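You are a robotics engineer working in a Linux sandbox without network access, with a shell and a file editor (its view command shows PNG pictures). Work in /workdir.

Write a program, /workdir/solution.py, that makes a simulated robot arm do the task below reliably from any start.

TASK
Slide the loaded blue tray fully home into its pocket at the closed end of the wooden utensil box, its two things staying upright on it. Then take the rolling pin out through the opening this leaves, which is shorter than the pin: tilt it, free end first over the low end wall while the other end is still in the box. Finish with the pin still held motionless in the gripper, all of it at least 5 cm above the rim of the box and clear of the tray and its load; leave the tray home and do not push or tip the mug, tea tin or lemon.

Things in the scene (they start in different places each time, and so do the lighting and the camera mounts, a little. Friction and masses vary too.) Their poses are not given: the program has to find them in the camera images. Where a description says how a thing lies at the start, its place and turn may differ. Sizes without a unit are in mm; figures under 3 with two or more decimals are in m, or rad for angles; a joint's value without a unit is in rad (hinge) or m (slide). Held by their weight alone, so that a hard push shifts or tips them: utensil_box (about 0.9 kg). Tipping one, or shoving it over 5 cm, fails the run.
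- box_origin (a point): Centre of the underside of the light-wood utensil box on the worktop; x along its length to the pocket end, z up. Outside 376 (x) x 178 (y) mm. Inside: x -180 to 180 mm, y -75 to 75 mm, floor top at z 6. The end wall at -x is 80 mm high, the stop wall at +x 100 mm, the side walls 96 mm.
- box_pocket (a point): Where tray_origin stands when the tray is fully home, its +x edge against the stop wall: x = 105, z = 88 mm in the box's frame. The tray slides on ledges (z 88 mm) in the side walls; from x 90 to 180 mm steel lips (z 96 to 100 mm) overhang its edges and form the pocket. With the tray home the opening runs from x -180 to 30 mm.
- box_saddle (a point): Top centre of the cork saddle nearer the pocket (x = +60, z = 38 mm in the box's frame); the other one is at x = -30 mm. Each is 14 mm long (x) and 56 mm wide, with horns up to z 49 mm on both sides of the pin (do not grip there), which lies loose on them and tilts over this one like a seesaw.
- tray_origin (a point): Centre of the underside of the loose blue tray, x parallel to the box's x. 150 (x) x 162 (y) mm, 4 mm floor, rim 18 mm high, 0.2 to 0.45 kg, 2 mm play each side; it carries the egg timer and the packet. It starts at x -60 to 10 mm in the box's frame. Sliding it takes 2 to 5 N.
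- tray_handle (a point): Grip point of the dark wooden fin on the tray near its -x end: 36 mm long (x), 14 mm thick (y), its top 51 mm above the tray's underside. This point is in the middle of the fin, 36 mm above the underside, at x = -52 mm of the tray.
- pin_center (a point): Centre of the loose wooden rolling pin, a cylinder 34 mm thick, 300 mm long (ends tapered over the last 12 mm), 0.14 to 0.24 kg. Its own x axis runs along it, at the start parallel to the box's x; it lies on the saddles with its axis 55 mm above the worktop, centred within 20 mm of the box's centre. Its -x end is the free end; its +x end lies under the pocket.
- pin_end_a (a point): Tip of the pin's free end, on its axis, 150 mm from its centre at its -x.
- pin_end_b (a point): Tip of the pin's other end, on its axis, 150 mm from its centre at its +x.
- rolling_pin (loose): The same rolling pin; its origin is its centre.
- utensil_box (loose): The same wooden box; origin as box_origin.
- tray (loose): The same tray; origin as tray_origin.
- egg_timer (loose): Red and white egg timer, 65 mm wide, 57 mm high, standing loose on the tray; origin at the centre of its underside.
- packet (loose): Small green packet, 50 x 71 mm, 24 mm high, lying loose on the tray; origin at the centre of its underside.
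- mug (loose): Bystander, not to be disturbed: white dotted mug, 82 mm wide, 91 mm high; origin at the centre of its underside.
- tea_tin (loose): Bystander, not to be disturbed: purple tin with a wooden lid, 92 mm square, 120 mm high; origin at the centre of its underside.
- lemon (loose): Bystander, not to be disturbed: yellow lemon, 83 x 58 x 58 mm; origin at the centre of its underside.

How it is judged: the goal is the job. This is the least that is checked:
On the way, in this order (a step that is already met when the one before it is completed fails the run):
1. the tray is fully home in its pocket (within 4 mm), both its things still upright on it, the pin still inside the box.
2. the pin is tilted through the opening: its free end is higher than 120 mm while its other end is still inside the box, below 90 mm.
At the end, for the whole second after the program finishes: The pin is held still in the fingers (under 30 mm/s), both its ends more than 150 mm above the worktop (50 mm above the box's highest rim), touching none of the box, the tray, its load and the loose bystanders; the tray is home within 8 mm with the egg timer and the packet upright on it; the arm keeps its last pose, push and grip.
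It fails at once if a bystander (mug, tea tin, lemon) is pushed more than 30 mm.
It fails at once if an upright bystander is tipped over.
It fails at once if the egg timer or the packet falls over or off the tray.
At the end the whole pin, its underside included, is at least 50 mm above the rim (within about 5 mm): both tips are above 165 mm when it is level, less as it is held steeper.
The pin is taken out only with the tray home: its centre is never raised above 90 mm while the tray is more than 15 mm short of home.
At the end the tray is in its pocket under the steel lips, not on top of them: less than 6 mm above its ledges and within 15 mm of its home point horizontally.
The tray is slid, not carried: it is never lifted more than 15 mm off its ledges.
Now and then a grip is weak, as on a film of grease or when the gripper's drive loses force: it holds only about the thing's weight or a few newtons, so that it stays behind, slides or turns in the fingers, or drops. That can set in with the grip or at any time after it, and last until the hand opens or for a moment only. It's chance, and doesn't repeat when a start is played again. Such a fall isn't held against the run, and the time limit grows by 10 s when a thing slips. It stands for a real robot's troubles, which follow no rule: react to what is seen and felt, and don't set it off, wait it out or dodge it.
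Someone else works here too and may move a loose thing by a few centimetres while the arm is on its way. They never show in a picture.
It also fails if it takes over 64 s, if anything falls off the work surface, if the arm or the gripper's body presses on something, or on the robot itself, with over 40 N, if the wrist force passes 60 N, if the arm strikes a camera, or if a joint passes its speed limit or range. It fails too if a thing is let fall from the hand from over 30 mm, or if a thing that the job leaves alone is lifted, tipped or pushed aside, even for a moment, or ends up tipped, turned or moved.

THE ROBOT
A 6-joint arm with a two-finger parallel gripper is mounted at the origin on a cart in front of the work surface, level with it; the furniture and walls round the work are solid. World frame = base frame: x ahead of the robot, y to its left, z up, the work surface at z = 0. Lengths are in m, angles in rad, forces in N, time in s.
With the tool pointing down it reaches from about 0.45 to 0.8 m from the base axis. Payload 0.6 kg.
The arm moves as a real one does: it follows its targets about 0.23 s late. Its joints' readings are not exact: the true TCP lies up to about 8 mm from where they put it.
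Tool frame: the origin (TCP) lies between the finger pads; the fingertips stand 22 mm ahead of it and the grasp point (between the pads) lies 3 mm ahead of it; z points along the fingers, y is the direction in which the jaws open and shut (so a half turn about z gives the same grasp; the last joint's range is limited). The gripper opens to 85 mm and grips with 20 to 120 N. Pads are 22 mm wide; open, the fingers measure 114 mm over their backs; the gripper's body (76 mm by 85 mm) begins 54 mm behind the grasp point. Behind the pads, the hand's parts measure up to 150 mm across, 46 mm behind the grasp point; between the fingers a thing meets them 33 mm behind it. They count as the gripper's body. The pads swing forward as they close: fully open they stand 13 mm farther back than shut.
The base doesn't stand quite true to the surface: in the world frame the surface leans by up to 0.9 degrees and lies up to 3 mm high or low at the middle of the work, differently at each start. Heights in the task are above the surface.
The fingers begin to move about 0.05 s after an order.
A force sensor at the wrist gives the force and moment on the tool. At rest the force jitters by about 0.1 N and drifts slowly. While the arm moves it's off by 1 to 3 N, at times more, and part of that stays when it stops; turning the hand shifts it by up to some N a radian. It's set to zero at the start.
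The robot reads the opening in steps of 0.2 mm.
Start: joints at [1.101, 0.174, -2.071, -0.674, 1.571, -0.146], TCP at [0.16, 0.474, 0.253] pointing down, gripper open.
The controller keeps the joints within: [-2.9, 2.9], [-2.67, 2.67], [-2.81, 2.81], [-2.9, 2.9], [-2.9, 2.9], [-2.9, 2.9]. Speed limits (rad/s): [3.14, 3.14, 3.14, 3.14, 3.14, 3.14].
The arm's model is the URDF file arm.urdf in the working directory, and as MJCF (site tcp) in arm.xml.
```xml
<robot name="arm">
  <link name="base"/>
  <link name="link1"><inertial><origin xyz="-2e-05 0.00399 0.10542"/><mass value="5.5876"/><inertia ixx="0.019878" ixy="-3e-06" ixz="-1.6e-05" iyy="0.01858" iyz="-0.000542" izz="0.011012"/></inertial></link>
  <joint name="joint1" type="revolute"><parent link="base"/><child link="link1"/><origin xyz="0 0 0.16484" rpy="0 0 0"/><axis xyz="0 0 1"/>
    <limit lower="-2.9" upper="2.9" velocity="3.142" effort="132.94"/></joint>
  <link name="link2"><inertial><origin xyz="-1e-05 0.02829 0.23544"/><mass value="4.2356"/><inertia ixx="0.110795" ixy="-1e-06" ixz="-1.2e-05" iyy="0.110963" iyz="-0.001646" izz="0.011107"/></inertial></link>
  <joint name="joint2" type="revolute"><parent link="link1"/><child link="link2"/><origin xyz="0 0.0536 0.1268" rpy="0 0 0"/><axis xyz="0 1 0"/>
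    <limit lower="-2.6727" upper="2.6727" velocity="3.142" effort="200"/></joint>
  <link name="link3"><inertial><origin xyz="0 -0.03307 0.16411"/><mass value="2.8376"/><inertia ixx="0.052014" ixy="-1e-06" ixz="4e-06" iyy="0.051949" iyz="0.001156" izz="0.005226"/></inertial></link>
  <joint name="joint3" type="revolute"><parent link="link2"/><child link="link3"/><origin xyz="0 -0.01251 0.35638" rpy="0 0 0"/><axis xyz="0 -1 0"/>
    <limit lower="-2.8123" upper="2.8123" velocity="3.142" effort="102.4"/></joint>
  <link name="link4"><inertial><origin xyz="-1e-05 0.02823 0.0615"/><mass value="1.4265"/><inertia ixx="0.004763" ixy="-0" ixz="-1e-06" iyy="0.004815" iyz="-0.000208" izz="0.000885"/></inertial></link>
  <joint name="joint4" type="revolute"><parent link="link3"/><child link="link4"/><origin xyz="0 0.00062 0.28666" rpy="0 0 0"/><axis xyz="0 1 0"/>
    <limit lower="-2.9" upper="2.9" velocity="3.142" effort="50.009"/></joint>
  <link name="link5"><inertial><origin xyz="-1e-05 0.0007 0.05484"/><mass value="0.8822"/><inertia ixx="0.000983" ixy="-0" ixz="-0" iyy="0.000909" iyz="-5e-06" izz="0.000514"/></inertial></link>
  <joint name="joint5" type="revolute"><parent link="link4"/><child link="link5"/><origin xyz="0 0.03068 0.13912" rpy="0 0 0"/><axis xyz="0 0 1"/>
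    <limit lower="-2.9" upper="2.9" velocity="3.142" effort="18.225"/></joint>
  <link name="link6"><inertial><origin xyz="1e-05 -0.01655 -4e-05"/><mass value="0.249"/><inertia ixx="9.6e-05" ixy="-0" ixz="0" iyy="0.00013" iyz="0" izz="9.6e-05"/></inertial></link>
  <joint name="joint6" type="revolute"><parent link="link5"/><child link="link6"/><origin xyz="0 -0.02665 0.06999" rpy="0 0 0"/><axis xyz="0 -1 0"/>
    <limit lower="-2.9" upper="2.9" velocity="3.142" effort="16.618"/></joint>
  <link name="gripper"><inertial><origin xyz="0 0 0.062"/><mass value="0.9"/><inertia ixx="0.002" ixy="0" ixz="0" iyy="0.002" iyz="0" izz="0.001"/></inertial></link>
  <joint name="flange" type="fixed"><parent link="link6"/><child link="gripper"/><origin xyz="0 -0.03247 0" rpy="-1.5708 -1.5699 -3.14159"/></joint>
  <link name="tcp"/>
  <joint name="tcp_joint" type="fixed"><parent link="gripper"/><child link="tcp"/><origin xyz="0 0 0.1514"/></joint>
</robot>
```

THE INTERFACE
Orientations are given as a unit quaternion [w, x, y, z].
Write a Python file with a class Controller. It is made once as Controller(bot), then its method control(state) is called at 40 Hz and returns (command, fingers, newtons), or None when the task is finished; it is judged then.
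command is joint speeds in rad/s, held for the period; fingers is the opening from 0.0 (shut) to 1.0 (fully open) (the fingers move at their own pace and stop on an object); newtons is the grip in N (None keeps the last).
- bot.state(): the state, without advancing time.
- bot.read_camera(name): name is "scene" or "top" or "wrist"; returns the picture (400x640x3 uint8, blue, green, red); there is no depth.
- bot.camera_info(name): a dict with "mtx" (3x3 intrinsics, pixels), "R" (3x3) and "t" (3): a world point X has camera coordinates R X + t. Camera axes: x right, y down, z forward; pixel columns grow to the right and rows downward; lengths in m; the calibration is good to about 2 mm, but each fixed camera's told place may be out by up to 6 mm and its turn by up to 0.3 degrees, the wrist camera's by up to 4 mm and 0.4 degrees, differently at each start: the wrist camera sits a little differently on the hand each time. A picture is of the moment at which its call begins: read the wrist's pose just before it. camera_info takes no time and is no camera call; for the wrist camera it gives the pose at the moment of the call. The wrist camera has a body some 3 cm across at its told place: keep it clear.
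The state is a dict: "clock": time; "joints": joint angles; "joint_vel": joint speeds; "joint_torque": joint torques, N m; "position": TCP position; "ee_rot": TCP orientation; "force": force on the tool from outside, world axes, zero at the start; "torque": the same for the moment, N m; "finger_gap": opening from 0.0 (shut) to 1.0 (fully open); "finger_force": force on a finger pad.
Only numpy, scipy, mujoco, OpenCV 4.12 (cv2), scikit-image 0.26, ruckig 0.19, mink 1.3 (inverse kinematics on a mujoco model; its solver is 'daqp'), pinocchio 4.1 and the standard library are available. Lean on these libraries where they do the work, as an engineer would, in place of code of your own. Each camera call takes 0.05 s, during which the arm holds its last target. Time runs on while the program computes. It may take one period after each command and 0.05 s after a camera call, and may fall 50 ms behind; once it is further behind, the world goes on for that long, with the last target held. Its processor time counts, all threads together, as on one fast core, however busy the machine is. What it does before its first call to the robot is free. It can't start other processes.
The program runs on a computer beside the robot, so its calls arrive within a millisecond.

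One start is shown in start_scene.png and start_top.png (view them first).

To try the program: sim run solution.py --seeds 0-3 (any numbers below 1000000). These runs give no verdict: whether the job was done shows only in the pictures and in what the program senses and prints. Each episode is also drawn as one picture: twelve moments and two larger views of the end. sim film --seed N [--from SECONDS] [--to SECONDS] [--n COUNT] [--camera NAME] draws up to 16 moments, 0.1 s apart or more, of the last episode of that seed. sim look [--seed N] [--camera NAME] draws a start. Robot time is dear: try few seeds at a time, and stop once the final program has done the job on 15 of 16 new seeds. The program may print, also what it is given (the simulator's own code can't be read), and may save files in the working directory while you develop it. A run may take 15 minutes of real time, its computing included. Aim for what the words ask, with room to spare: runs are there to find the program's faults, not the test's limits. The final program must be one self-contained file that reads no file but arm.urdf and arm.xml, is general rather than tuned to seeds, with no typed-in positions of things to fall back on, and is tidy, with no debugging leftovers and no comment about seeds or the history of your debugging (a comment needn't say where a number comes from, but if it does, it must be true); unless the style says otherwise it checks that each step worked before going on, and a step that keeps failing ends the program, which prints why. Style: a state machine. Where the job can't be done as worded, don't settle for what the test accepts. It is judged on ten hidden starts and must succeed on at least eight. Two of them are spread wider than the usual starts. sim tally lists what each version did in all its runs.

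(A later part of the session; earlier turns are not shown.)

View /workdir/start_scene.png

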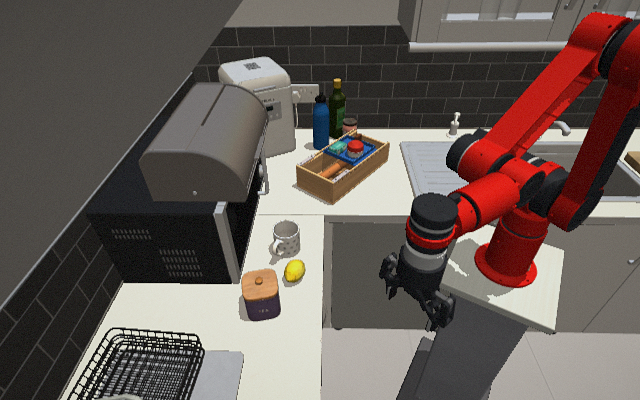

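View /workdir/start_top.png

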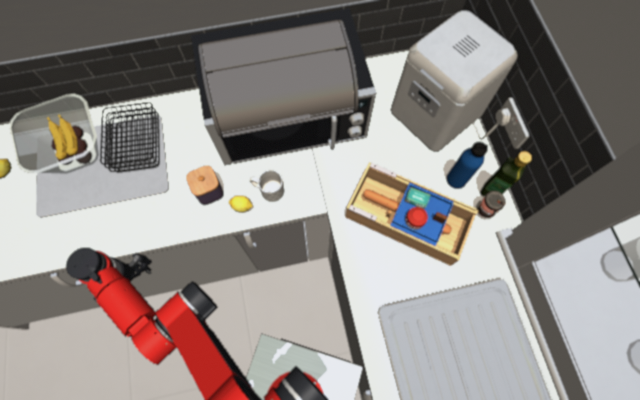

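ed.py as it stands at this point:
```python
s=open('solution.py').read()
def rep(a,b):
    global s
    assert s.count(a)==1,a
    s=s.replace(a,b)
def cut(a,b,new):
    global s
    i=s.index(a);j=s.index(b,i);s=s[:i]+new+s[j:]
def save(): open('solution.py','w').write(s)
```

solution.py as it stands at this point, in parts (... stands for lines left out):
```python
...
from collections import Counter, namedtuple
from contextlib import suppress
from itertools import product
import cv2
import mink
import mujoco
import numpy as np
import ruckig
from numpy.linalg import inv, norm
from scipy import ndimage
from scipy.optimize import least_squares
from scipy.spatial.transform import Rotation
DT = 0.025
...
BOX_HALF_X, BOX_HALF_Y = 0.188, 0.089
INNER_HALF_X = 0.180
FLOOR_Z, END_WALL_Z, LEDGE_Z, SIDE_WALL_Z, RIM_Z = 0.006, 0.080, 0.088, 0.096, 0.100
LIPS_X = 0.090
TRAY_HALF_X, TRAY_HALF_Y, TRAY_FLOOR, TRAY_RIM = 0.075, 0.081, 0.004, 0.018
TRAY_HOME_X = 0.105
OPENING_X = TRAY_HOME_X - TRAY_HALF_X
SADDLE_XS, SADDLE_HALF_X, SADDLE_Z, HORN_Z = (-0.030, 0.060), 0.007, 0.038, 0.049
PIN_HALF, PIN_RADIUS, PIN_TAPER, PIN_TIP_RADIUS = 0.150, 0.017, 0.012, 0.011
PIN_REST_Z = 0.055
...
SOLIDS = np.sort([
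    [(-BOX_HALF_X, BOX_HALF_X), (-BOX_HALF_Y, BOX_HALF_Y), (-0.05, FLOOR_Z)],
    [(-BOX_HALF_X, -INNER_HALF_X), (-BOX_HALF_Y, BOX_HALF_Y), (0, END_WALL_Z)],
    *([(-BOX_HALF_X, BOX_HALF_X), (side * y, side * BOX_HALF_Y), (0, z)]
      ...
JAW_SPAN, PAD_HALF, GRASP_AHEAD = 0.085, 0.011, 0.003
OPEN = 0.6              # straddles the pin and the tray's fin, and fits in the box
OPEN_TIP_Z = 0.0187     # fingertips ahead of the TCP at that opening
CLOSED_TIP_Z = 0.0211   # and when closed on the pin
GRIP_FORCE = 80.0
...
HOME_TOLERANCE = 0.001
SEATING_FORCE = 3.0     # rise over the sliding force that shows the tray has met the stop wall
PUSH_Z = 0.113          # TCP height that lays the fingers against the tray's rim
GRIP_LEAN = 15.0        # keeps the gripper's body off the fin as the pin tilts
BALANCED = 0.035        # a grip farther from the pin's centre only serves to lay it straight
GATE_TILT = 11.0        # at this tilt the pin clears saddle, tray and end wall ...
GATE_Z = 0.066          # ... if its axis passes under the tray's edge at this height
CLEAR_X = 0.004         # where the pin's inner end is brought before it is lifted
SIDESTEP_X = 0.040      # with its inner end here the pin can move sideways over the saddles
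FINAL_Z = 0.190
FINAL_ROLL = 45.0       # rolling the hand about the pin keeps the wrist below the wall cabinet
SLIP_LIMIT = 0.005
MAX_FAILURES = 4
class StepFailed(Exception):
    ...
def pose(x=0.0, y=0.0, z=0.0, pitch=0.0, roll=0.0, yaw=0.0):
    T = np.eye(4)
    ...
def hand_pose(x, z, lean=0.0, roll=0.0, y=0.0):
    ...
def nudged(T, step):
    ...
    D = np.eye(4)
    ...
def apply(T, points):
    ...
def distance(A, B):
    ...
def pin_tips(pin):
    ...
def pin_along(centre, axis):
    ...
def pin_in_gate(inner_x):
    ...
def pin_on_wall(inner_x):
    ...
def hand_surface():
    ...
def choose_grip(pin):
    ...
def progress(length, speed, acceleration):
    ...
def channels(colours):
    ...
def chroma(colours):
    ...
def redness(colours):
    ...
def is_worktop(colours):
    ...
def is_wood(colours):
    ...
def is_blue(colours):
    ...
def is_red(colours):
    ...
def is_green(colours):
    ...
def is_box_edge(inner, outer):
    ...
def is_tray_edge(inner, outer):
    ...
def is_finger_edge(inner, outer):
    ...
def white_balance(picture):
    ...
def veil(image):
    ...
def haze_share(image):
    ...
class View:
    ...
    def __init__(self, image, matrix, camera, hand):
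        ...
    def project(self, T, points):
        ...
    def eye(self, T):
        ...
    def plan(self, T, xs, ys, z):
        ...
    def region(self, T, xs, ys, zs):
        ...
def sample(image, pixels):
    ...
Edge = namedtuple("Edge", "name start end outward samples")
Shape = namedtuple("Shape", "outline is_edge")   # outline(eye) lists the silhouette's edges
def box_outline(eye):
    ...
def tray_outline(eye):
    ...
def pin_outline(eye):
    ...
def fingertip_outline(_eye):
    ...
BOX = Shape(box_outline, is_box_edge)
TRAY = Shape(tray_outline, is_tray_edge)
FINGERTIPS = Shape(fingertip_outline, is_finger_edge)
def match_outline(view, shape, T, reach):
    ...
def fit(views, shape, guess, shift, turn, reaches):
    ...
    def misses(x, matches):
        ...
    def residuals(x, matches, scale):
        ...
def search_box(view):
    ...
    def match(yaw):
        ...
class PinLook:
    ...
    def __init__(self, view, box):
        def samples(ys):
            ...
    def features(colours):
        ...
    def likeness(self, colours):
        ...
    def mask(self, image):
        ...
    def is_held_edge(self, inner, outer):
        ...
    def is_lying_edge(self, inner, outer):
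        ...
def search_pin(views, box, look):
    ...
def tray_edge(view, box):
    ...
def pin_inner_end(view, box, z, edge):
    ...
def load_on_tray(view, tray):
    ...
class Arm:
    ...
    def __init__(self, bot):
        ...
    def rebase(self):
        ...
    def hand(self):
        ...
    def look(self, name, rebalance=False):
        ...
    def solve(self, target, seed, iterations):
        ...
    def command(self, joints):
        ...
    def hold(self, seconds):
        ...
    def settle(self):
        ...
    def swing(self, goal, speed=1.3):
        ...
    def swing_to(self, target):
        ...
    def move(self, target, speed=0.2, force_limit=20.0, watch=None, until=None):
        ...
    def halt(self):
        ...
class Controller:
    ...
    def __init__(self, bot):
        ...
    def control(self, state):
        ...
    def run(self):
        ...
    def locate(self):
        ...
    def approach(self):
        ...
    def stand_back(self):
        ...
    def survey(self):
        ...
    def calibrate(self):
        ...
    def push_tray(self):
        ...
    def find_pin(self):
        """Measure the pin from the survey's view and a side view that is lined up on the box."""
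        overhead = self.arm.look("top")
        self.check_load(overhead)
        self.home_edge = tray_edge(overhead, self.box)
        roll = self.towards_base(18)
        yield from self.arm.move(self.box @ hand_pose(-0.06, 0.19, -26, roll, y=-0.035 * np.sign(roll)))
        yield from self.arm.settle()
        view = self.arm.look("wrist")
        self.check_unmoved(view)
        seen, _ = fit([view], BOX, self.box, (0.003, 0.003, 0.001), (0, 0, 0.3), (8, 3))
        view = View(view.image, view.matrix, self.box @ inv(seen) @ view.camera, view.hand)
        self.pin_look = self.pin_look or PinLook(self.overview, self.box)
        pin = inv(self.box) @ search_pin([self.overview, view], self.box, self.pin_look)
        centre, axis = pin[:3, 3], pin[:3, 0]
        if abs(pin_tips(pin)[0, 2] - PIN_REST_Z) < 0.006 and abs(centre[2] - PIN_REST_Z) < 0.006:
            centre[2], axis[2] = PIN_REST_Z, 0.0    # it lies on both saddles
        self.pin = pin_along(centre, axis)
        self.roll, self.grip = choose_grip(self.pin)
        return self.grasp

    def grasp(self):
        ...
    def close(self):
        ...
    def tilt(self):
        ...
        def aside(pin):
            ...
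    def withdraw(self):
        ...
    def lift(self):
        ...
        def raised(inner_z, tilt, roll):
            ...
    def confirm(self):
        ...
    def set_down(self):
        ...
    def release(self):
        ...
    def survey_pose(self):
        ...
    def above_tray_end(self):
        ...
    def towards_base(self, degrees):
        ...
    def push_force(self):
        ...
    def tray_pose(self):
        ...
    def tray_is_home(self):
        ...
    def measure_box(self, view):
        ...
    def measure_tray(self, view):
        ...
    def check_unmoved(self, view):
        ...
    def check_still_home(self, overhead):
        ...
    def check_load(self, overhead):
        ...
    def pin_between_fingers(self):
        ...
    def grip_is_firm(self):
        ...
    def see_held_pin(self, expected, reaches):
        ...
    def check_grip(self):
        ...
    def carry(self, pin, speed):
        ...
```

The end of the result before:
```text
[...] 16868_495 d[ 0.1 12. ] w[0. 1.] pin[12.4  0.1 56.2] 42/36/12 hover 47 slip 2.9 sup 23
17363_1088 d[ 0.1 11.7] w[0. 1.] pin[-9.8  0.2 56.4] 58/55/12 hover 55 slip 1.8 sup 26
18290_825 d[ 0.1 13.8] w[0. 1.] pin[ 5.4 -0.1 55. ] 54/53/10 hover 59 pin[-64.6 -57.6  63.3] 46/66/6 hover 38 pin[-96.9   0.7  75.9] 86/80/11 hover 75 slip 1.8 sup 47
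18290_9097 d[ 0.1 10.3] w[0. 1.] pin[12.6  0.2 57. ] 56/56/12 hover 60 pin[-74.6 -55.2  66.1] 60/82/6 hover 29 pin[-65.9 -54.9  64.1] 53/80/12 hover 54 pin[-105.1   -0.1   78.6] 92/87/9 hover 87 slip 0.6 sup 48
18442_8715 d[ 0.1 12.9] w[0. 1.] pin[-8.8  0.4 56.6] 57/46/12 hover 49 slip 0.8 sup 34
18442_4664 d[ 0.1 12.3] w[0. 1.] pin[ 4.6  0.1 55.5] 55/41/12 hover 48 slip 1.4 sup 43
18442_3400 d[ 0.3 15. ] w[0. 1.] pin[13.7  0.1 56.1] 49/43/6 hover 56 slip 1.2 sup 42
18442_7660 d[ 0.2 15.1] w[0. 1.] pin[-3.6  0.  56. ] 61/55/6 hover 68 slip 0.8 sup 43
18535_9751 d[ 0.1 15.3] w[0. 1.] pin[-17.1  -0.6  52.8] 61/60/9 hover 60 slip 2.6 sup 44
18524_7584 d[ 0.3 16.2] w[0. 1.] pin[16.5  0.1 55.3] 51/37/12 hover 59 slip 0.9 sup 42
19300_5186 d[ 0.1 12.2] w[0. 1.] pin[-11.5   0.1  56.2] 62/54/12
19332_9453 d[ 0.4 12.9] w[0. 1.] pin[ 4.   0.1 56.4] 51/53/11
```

```bash
cd /workdir; python3 - <<'E'
from ed import *
rep("        if abs(pin_tips(pin)[0, 2] - PIN_REST_Z) < 0.006 and abs(centre[2] - PIN_REST_Z) < 0.006:","        if all(norm(point[1:] - (0, PIN_REST_Z)) < 0.011 for point in (pin_tips(pin)[0], centre)):")
save()
E
md5sum solution.py; sim run solution.py --seeds 1007; sim run solution.py --seeds 2000-2007
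```

```text
bf47c2364108358998bb55ae6b1c7aa8  solution.py
seed 1007: ran (25.89 s, 0.07 s of it while the program computed)
  peaks (forces smoothed over 0.04 s; joint_speed as a share of its limit): {'wrist_N': 4.15, 'joint_speed': 0.41}
  printed:
    Done: the tray is home and the pin is held above the box.
seed 1007 drawn, picture: /workdir/pics/film_42_1007.png
1 run
seed 2000: ran (24.96 s, 0.06 s of it while the program computed)
  peaks (forces smoothed over 0.04 s; joint_speed as a share of its limit): {'wrist_N': 5.68, 'joint_speed': 0.41}
  printed:
    Done: the tray is home and the pin is held above the box.
seed 2001: ran (25.22 s)
  peaks (forces smoothed over 0.04 s; joint_speed as a share of its limit): {'wrist_N': 5.13, 'joint_speed': 0.51}
  printed:
    Done: the tray is home and the pin is held above the box.
seed 2002: ran (26.2 s)
  peaks (forces smoothed over 0.04 s; joint_speed as a share of its limit): {'wrist_N': 3.75, 'joint_speed': 0.41}
  printed:
    Done: the tray is home and the pin is held above the box.
seed 2003: ran (24.9 s, 0.05 s of it while the program computed)
  peaks (forces smoothed over 0.04 s; joint_speed as a share of its limit): {'wrist_N': 3.93, 'joint_speed': 0.49}
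  printed:
    Done: the tray is home and the pin is held above the box.
seed 2004: ran (24.87 s)
  peaks (forces smoothed over 0.04 s; joint_speed as a share of its limit): {'wrist_N': 4.19, 'joint_speed': 0.42}
  printed:
    Done: the tray is home and the pin is held above the box.
seed 2005: ran (26.42 s)
  peaks (forces smoothed over 0.04 s; joint_speed as a share of its limit): {'wrist_N': 4.38, 'joint_speed': 0.52}
  printed:
    Done: the tray is home and the pin is held above the box.
seed 2006: ran (25.6 s)
  peaks (forces smoothed over 0.04 s; joint_speed as a share of its limit): {'wrist_N': 5.98, 'joint_speed': 0.41}
  printed:
    Done: the tray is home and the pin is held above the box.
seed 2007: ran (25.4 s, 0.05 s of it while the program computed)
  peaks (forces smoothed over 0.04 s; joint_speed as a share of its limit): {'wrist_N': 4.23, 'joint_speed': 0.45}
  printed:
    Done: the tray is home and the pin is held above the box.
seed 2000 drawn, picture: /workdir/pics/film_50_2000.png
seed 2001 drawn, picture: /workdir/pics/film_50_2001.png
seed 2002 drawn, picture: /workdir/pics/film_50_2002.png
seed 2003 drawn, picture: /workdir/pics/film_50_2003.png
seed 2004 drawn, picture: /workdir/pics/film_50_2004.png
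seed 2005 drawn, picture: /workdir/pics/film_50_2005.png
seed 2006 drawn, picture: /workdir/pics/film_50_2006.png
seed 2007 drawn, picture: /workdir/pics/film_50_2007.png
8 run
```

```bash
cd /workdir; sim run solution.py --seeds 2008-2015 | grep -v drawn; python3 -c "
import cv2,numpy as np,glob
T=[]
for s in range(2000,2016):
    i=cv2.imread(glob.glob(f'pics/film_*_{s}.png')[0])[675:]
    t=np.hstack([cv2.resize(i[:,230:480],(167,300)),i[110:410,750:1170]]);cv2.putText(t,str(s),(170,22),0,.7,(0,200,0),2);T.append(t)
T+=[T[0]*0]*2
cv2.imwrite('m.png',np.vstack([np.hstack(T[i:i+3]) for i in range(0,18,3)]))"
```

View /workdir/m.png

```text
seed 2008: ran (26.46 s, 0.06 s of it while the program computed)
  peaks (forces smoothed over 0.04 s; joint_speed as a share of its limit): {'wrist_N': 4.68, 'joint_speed': 0.41}
  printed:
    Done: the tray is home and the pin is held above the box.
seed 2009: ran (25.82 s)
  peaks (forces smoothed over 0.04 s; joint_speed as a share of its limit): {'wrist_N': 3.66, 'joint_speed': 0.41}
  printed:
    Done: the tray is home and the pin is held above the box.
seed 2010: ran (25.55 s, 0.05 s of it while the program computed)
  peaks (forces smoothed over 0.04 s; joint_speed as a share of its limit): {'wrist_N': 5.24, 'joint_speed': 0.41}
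  printed:
    Done: the tray is home and the pin is held above the box.
seed 2011: ran (25.35 s, 0.05 s of it while the program computed)
  peaks (forces smoothed over 0.04 s; joint_speed as a share of its limit): {'wrist_N': 4.18, 'joint_speed': 0.41}
  printed:
    Done: the tray is home and the pin is held above the box.
seed 2012: ran (24.45 s, 0.05 s of it while the program computed)
  peaks (forces smoothed over 0.04 s; joint_speed as a share of its limit): {'wrist_N': 3.89, 'joint_speed': 0.41}
  printed:
    Done: the tray is home and the pin is held above the box.
seed 2013: ran (24.67 s, 0.09 s of it while the program computed)
  peaks (forces smoothed over 0.04 s; joint_speed as a share of its limit): {'wrist_N': 4.15, 'joint_speed': 0.5}
  printed:
    Done: the tray is home and the pin is held above the box.
seed 2014: ran (25.5 s, 0.05 s of it while the program computed)
  peaks (forces smoothed over 0.04 s; joint_speed as a share of its limit): {'wrist_N': 5.98, 'joint_speed': 0.44}
  printed:
    Done: the tray is home and the pin is held above the box.
seed 2015: ran (25.75 s, 0.07 s of it while the program computed)
  peaks (forces smoothed over 0.04 s; joint_speed as a share of its limit): {'wrist_N': 4.02, 'joint_speed': 0.52}
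  printed:
    Done: the tray is home and the pin is held above the box.
8 run
```

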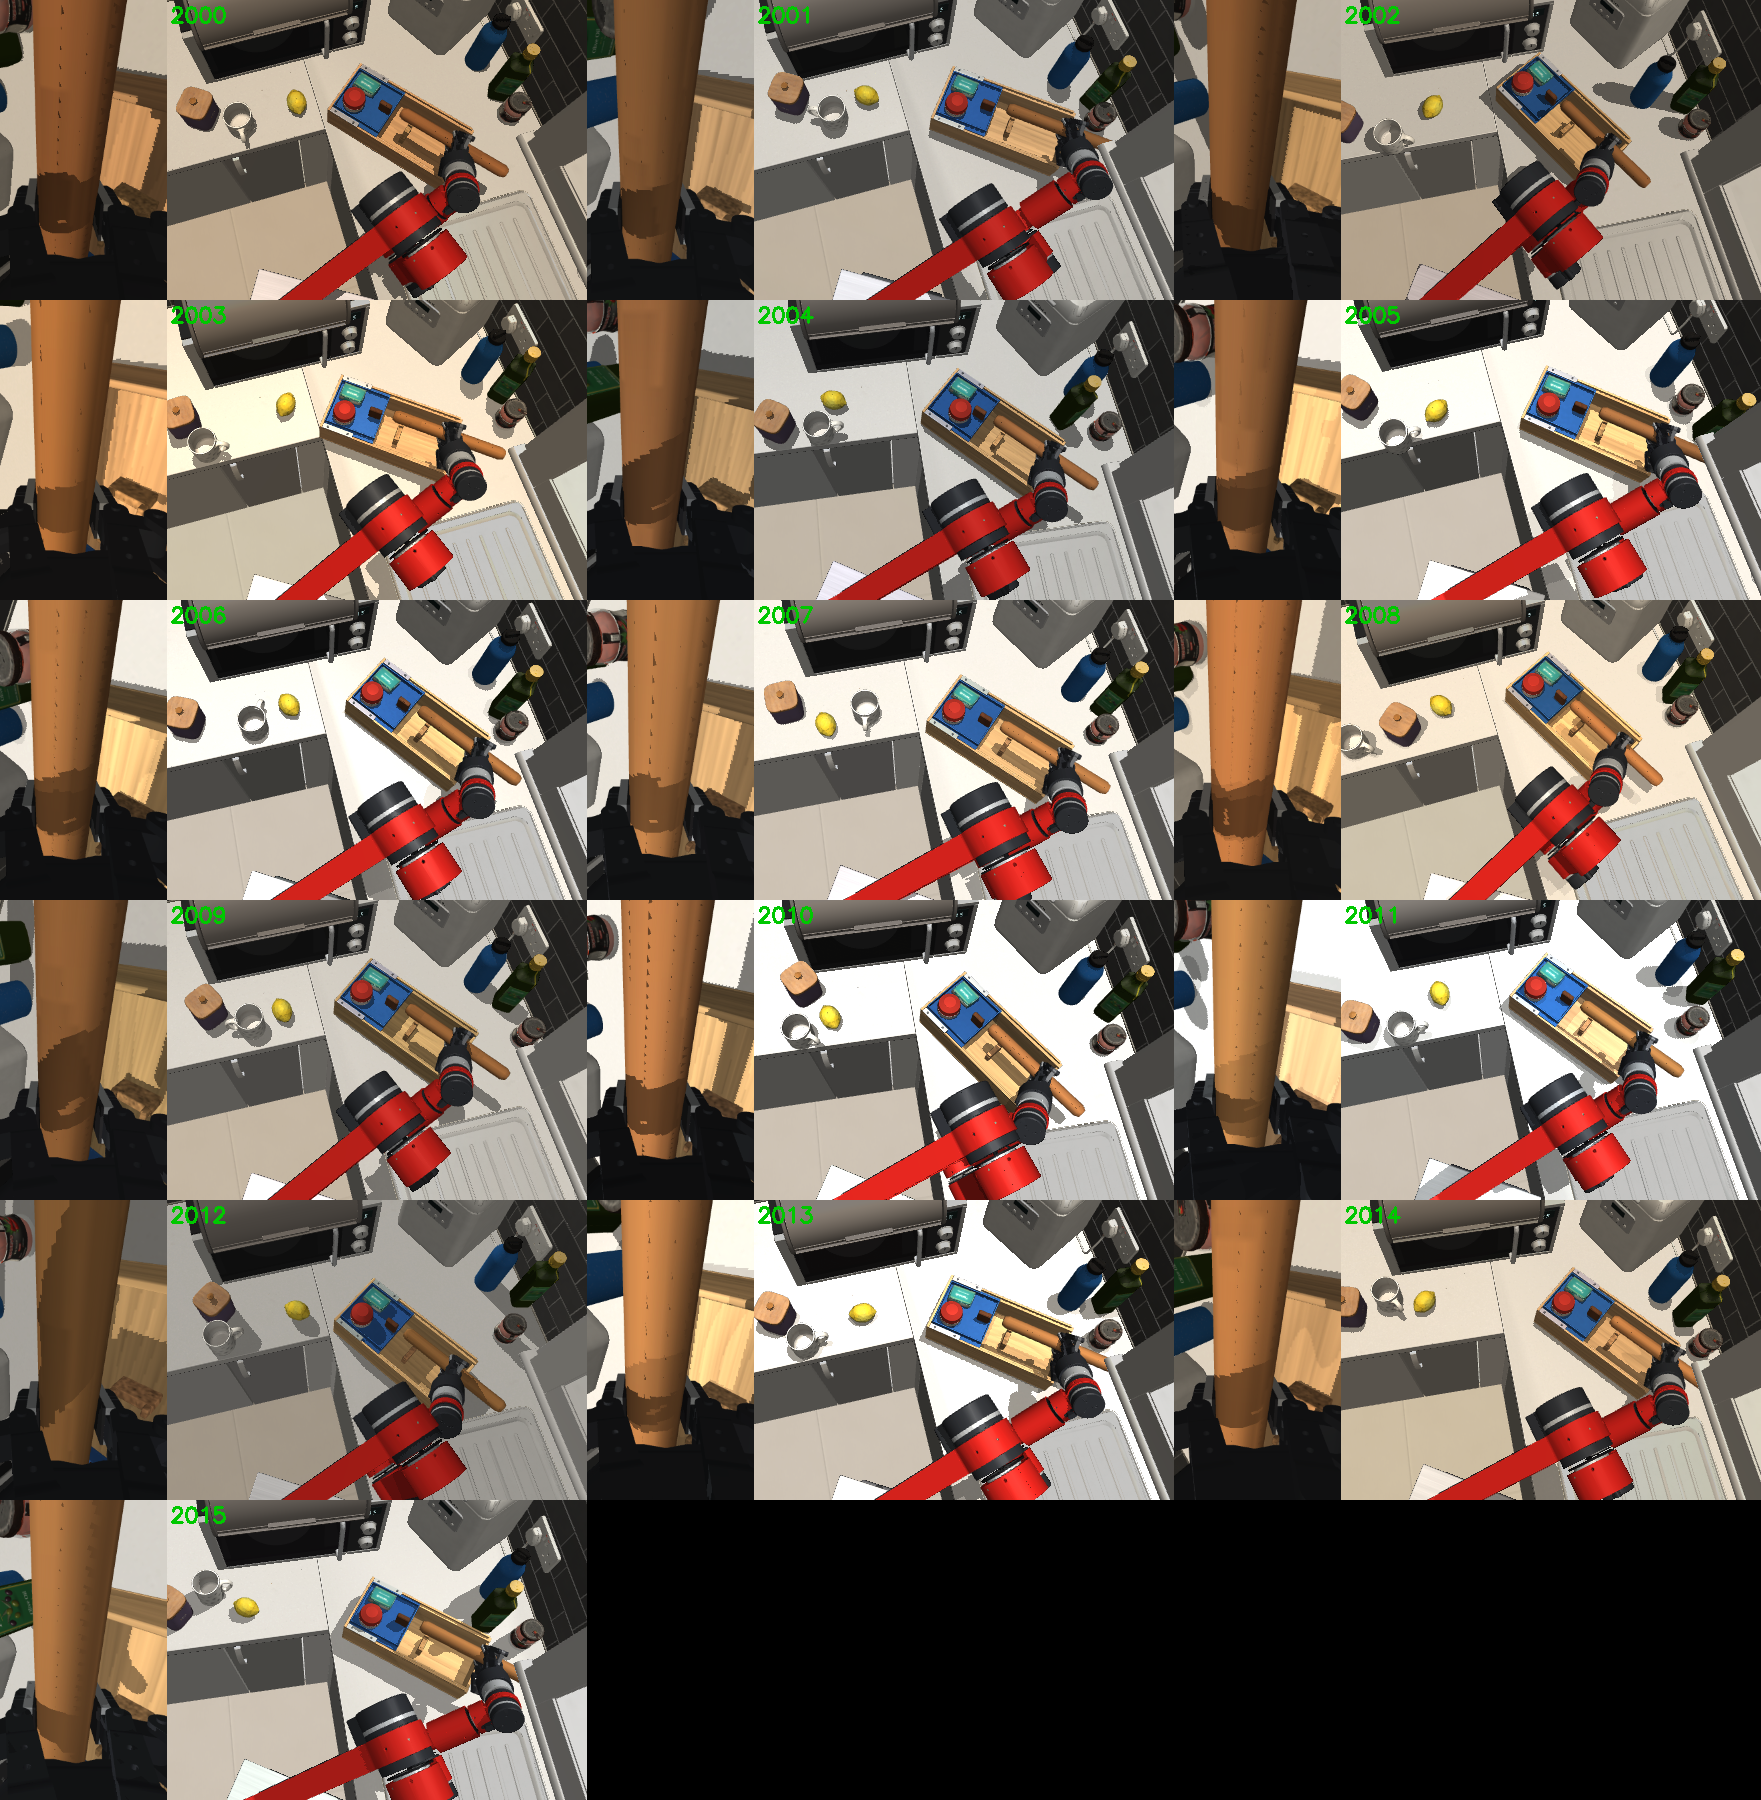

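```bash
cd /workdir; md5sum solution.py; grep -n -i -E "open\(|pickle|debug|print\(|HELD_PIN|is_pin" solution.py; python3 - <<'E'
import ast,re
s=open('solution.py').read();t=ast.parse(s)
N={n.name for n in ast.walk(t) if isinstance(n,(ast.FunctionDef,ast.ClassDef))}|{n.id for n in ast.walk(t) if isinstance(n,ast.Name) and n.id.isupper()}
print('unused:',[n for n in N if len(re.findall(r'\b%s\b'%n,s))<2])
E
sim tally | tail -30; rm -rf d t[0-9].py r[0-9].txt probe*.py dev* ed.py off.py reg*.py summ.py m.png __pycache__; ls
```

```text
bf47c2364108358998bb55ae6b1c7aa8  solution.py
694:                print(f"{self.arm.state['clock']:.1f} s: {state.__name__} failed: {reason}")
696:                    print(f"Giving up: {state.__name__} has failed {MAX_FAILURES} times.")
699:        print("Done: the tray is home and the pin is held above the box.")
826:        self.held = self.see_held_pin(inv(self.grip), (16, 6, 3))
889:            axis = (inv(self.held) @ self.see_held_pin(self.held, (40, 20, 8, 3)))[:3, 0]
982:    def see_held_pin(self, expected, reaches):
997:        slip = norm(apply(self.see_held_pin(self.held, (10, 3)), marks) - apply(self.held, marks), axis=1).max()
unused: ['Controller']
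versions 1-7: 12 runs
version 8, dev.py: 3 runs, on seeds 14-16; peak wrist force 5 N, highest fall 2 mm, largest shift of a thing to be left alone 0 mm
version 9, dev.py: 2 runs, on seeds 14,20; peak wrist force 6 N, highest fall 2 mm, largest shift of a thing to be left alone 0 mm
version 10, dev.py: 1 runs, on seeds 14; peak wrist force 4 N, highest fall 0 mm, largest shift of a thing to be left alone 0 mm
version 11, dev.py: 1 runs, on seeds 14; peak wrist force 4 N, highest fall 0 mm, largest shift of a thing to be left alone 0 mm
version 12, dev.py: 2 runs, on seeds 10-11; peak wrist force 19 N, highest fall 38 mm, largest shift of a thing to be left alone 0 mm
version 13, dev.py: 2 runs, on seeds 10-11; peak wrist force 6 N, highest fall 36 mm, largest shift of a thing to be left alone 0 mm
version 14, dev.py: 2 runs, on seeds 10-11; peak wrist force 6 N, highest fall 36 mm, largest shift of a thing to be left alone 0 mm
version 15, dev.py: 6 runs, on seeds 30-35; peak wrist force 6 N, highest fall 0 mm, largest shift of a thing to be left alone 0 mm
version 16, solution.py: 8 runs, on seeds 1000-1007; peak wrist force 8 N, highest fall 0 mm, largest shift of a thing to be left alone 0 mm
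version 17, dev.py: 1 runs, on seeds 1000; peak wrist force 7 N, highest fall 0 mm, largest shift of a thing to be left alone 0 mm
version 18, dev.py: 1 runs, on seeds 1007; peak wrist force 4 N, highest fall 0 mm, largest shift of a thing to be left alone 0 mm
version 19, solution.py as it stands: 17 runs, on seeds 1007,2000-2015; peak wrist force 6 N, highest fall 0 mm, largest shift of a thing to be left alone 0 mm
arm.urdf
arm.xml
pics
solution.py
start_scene.png
start_top.png
```

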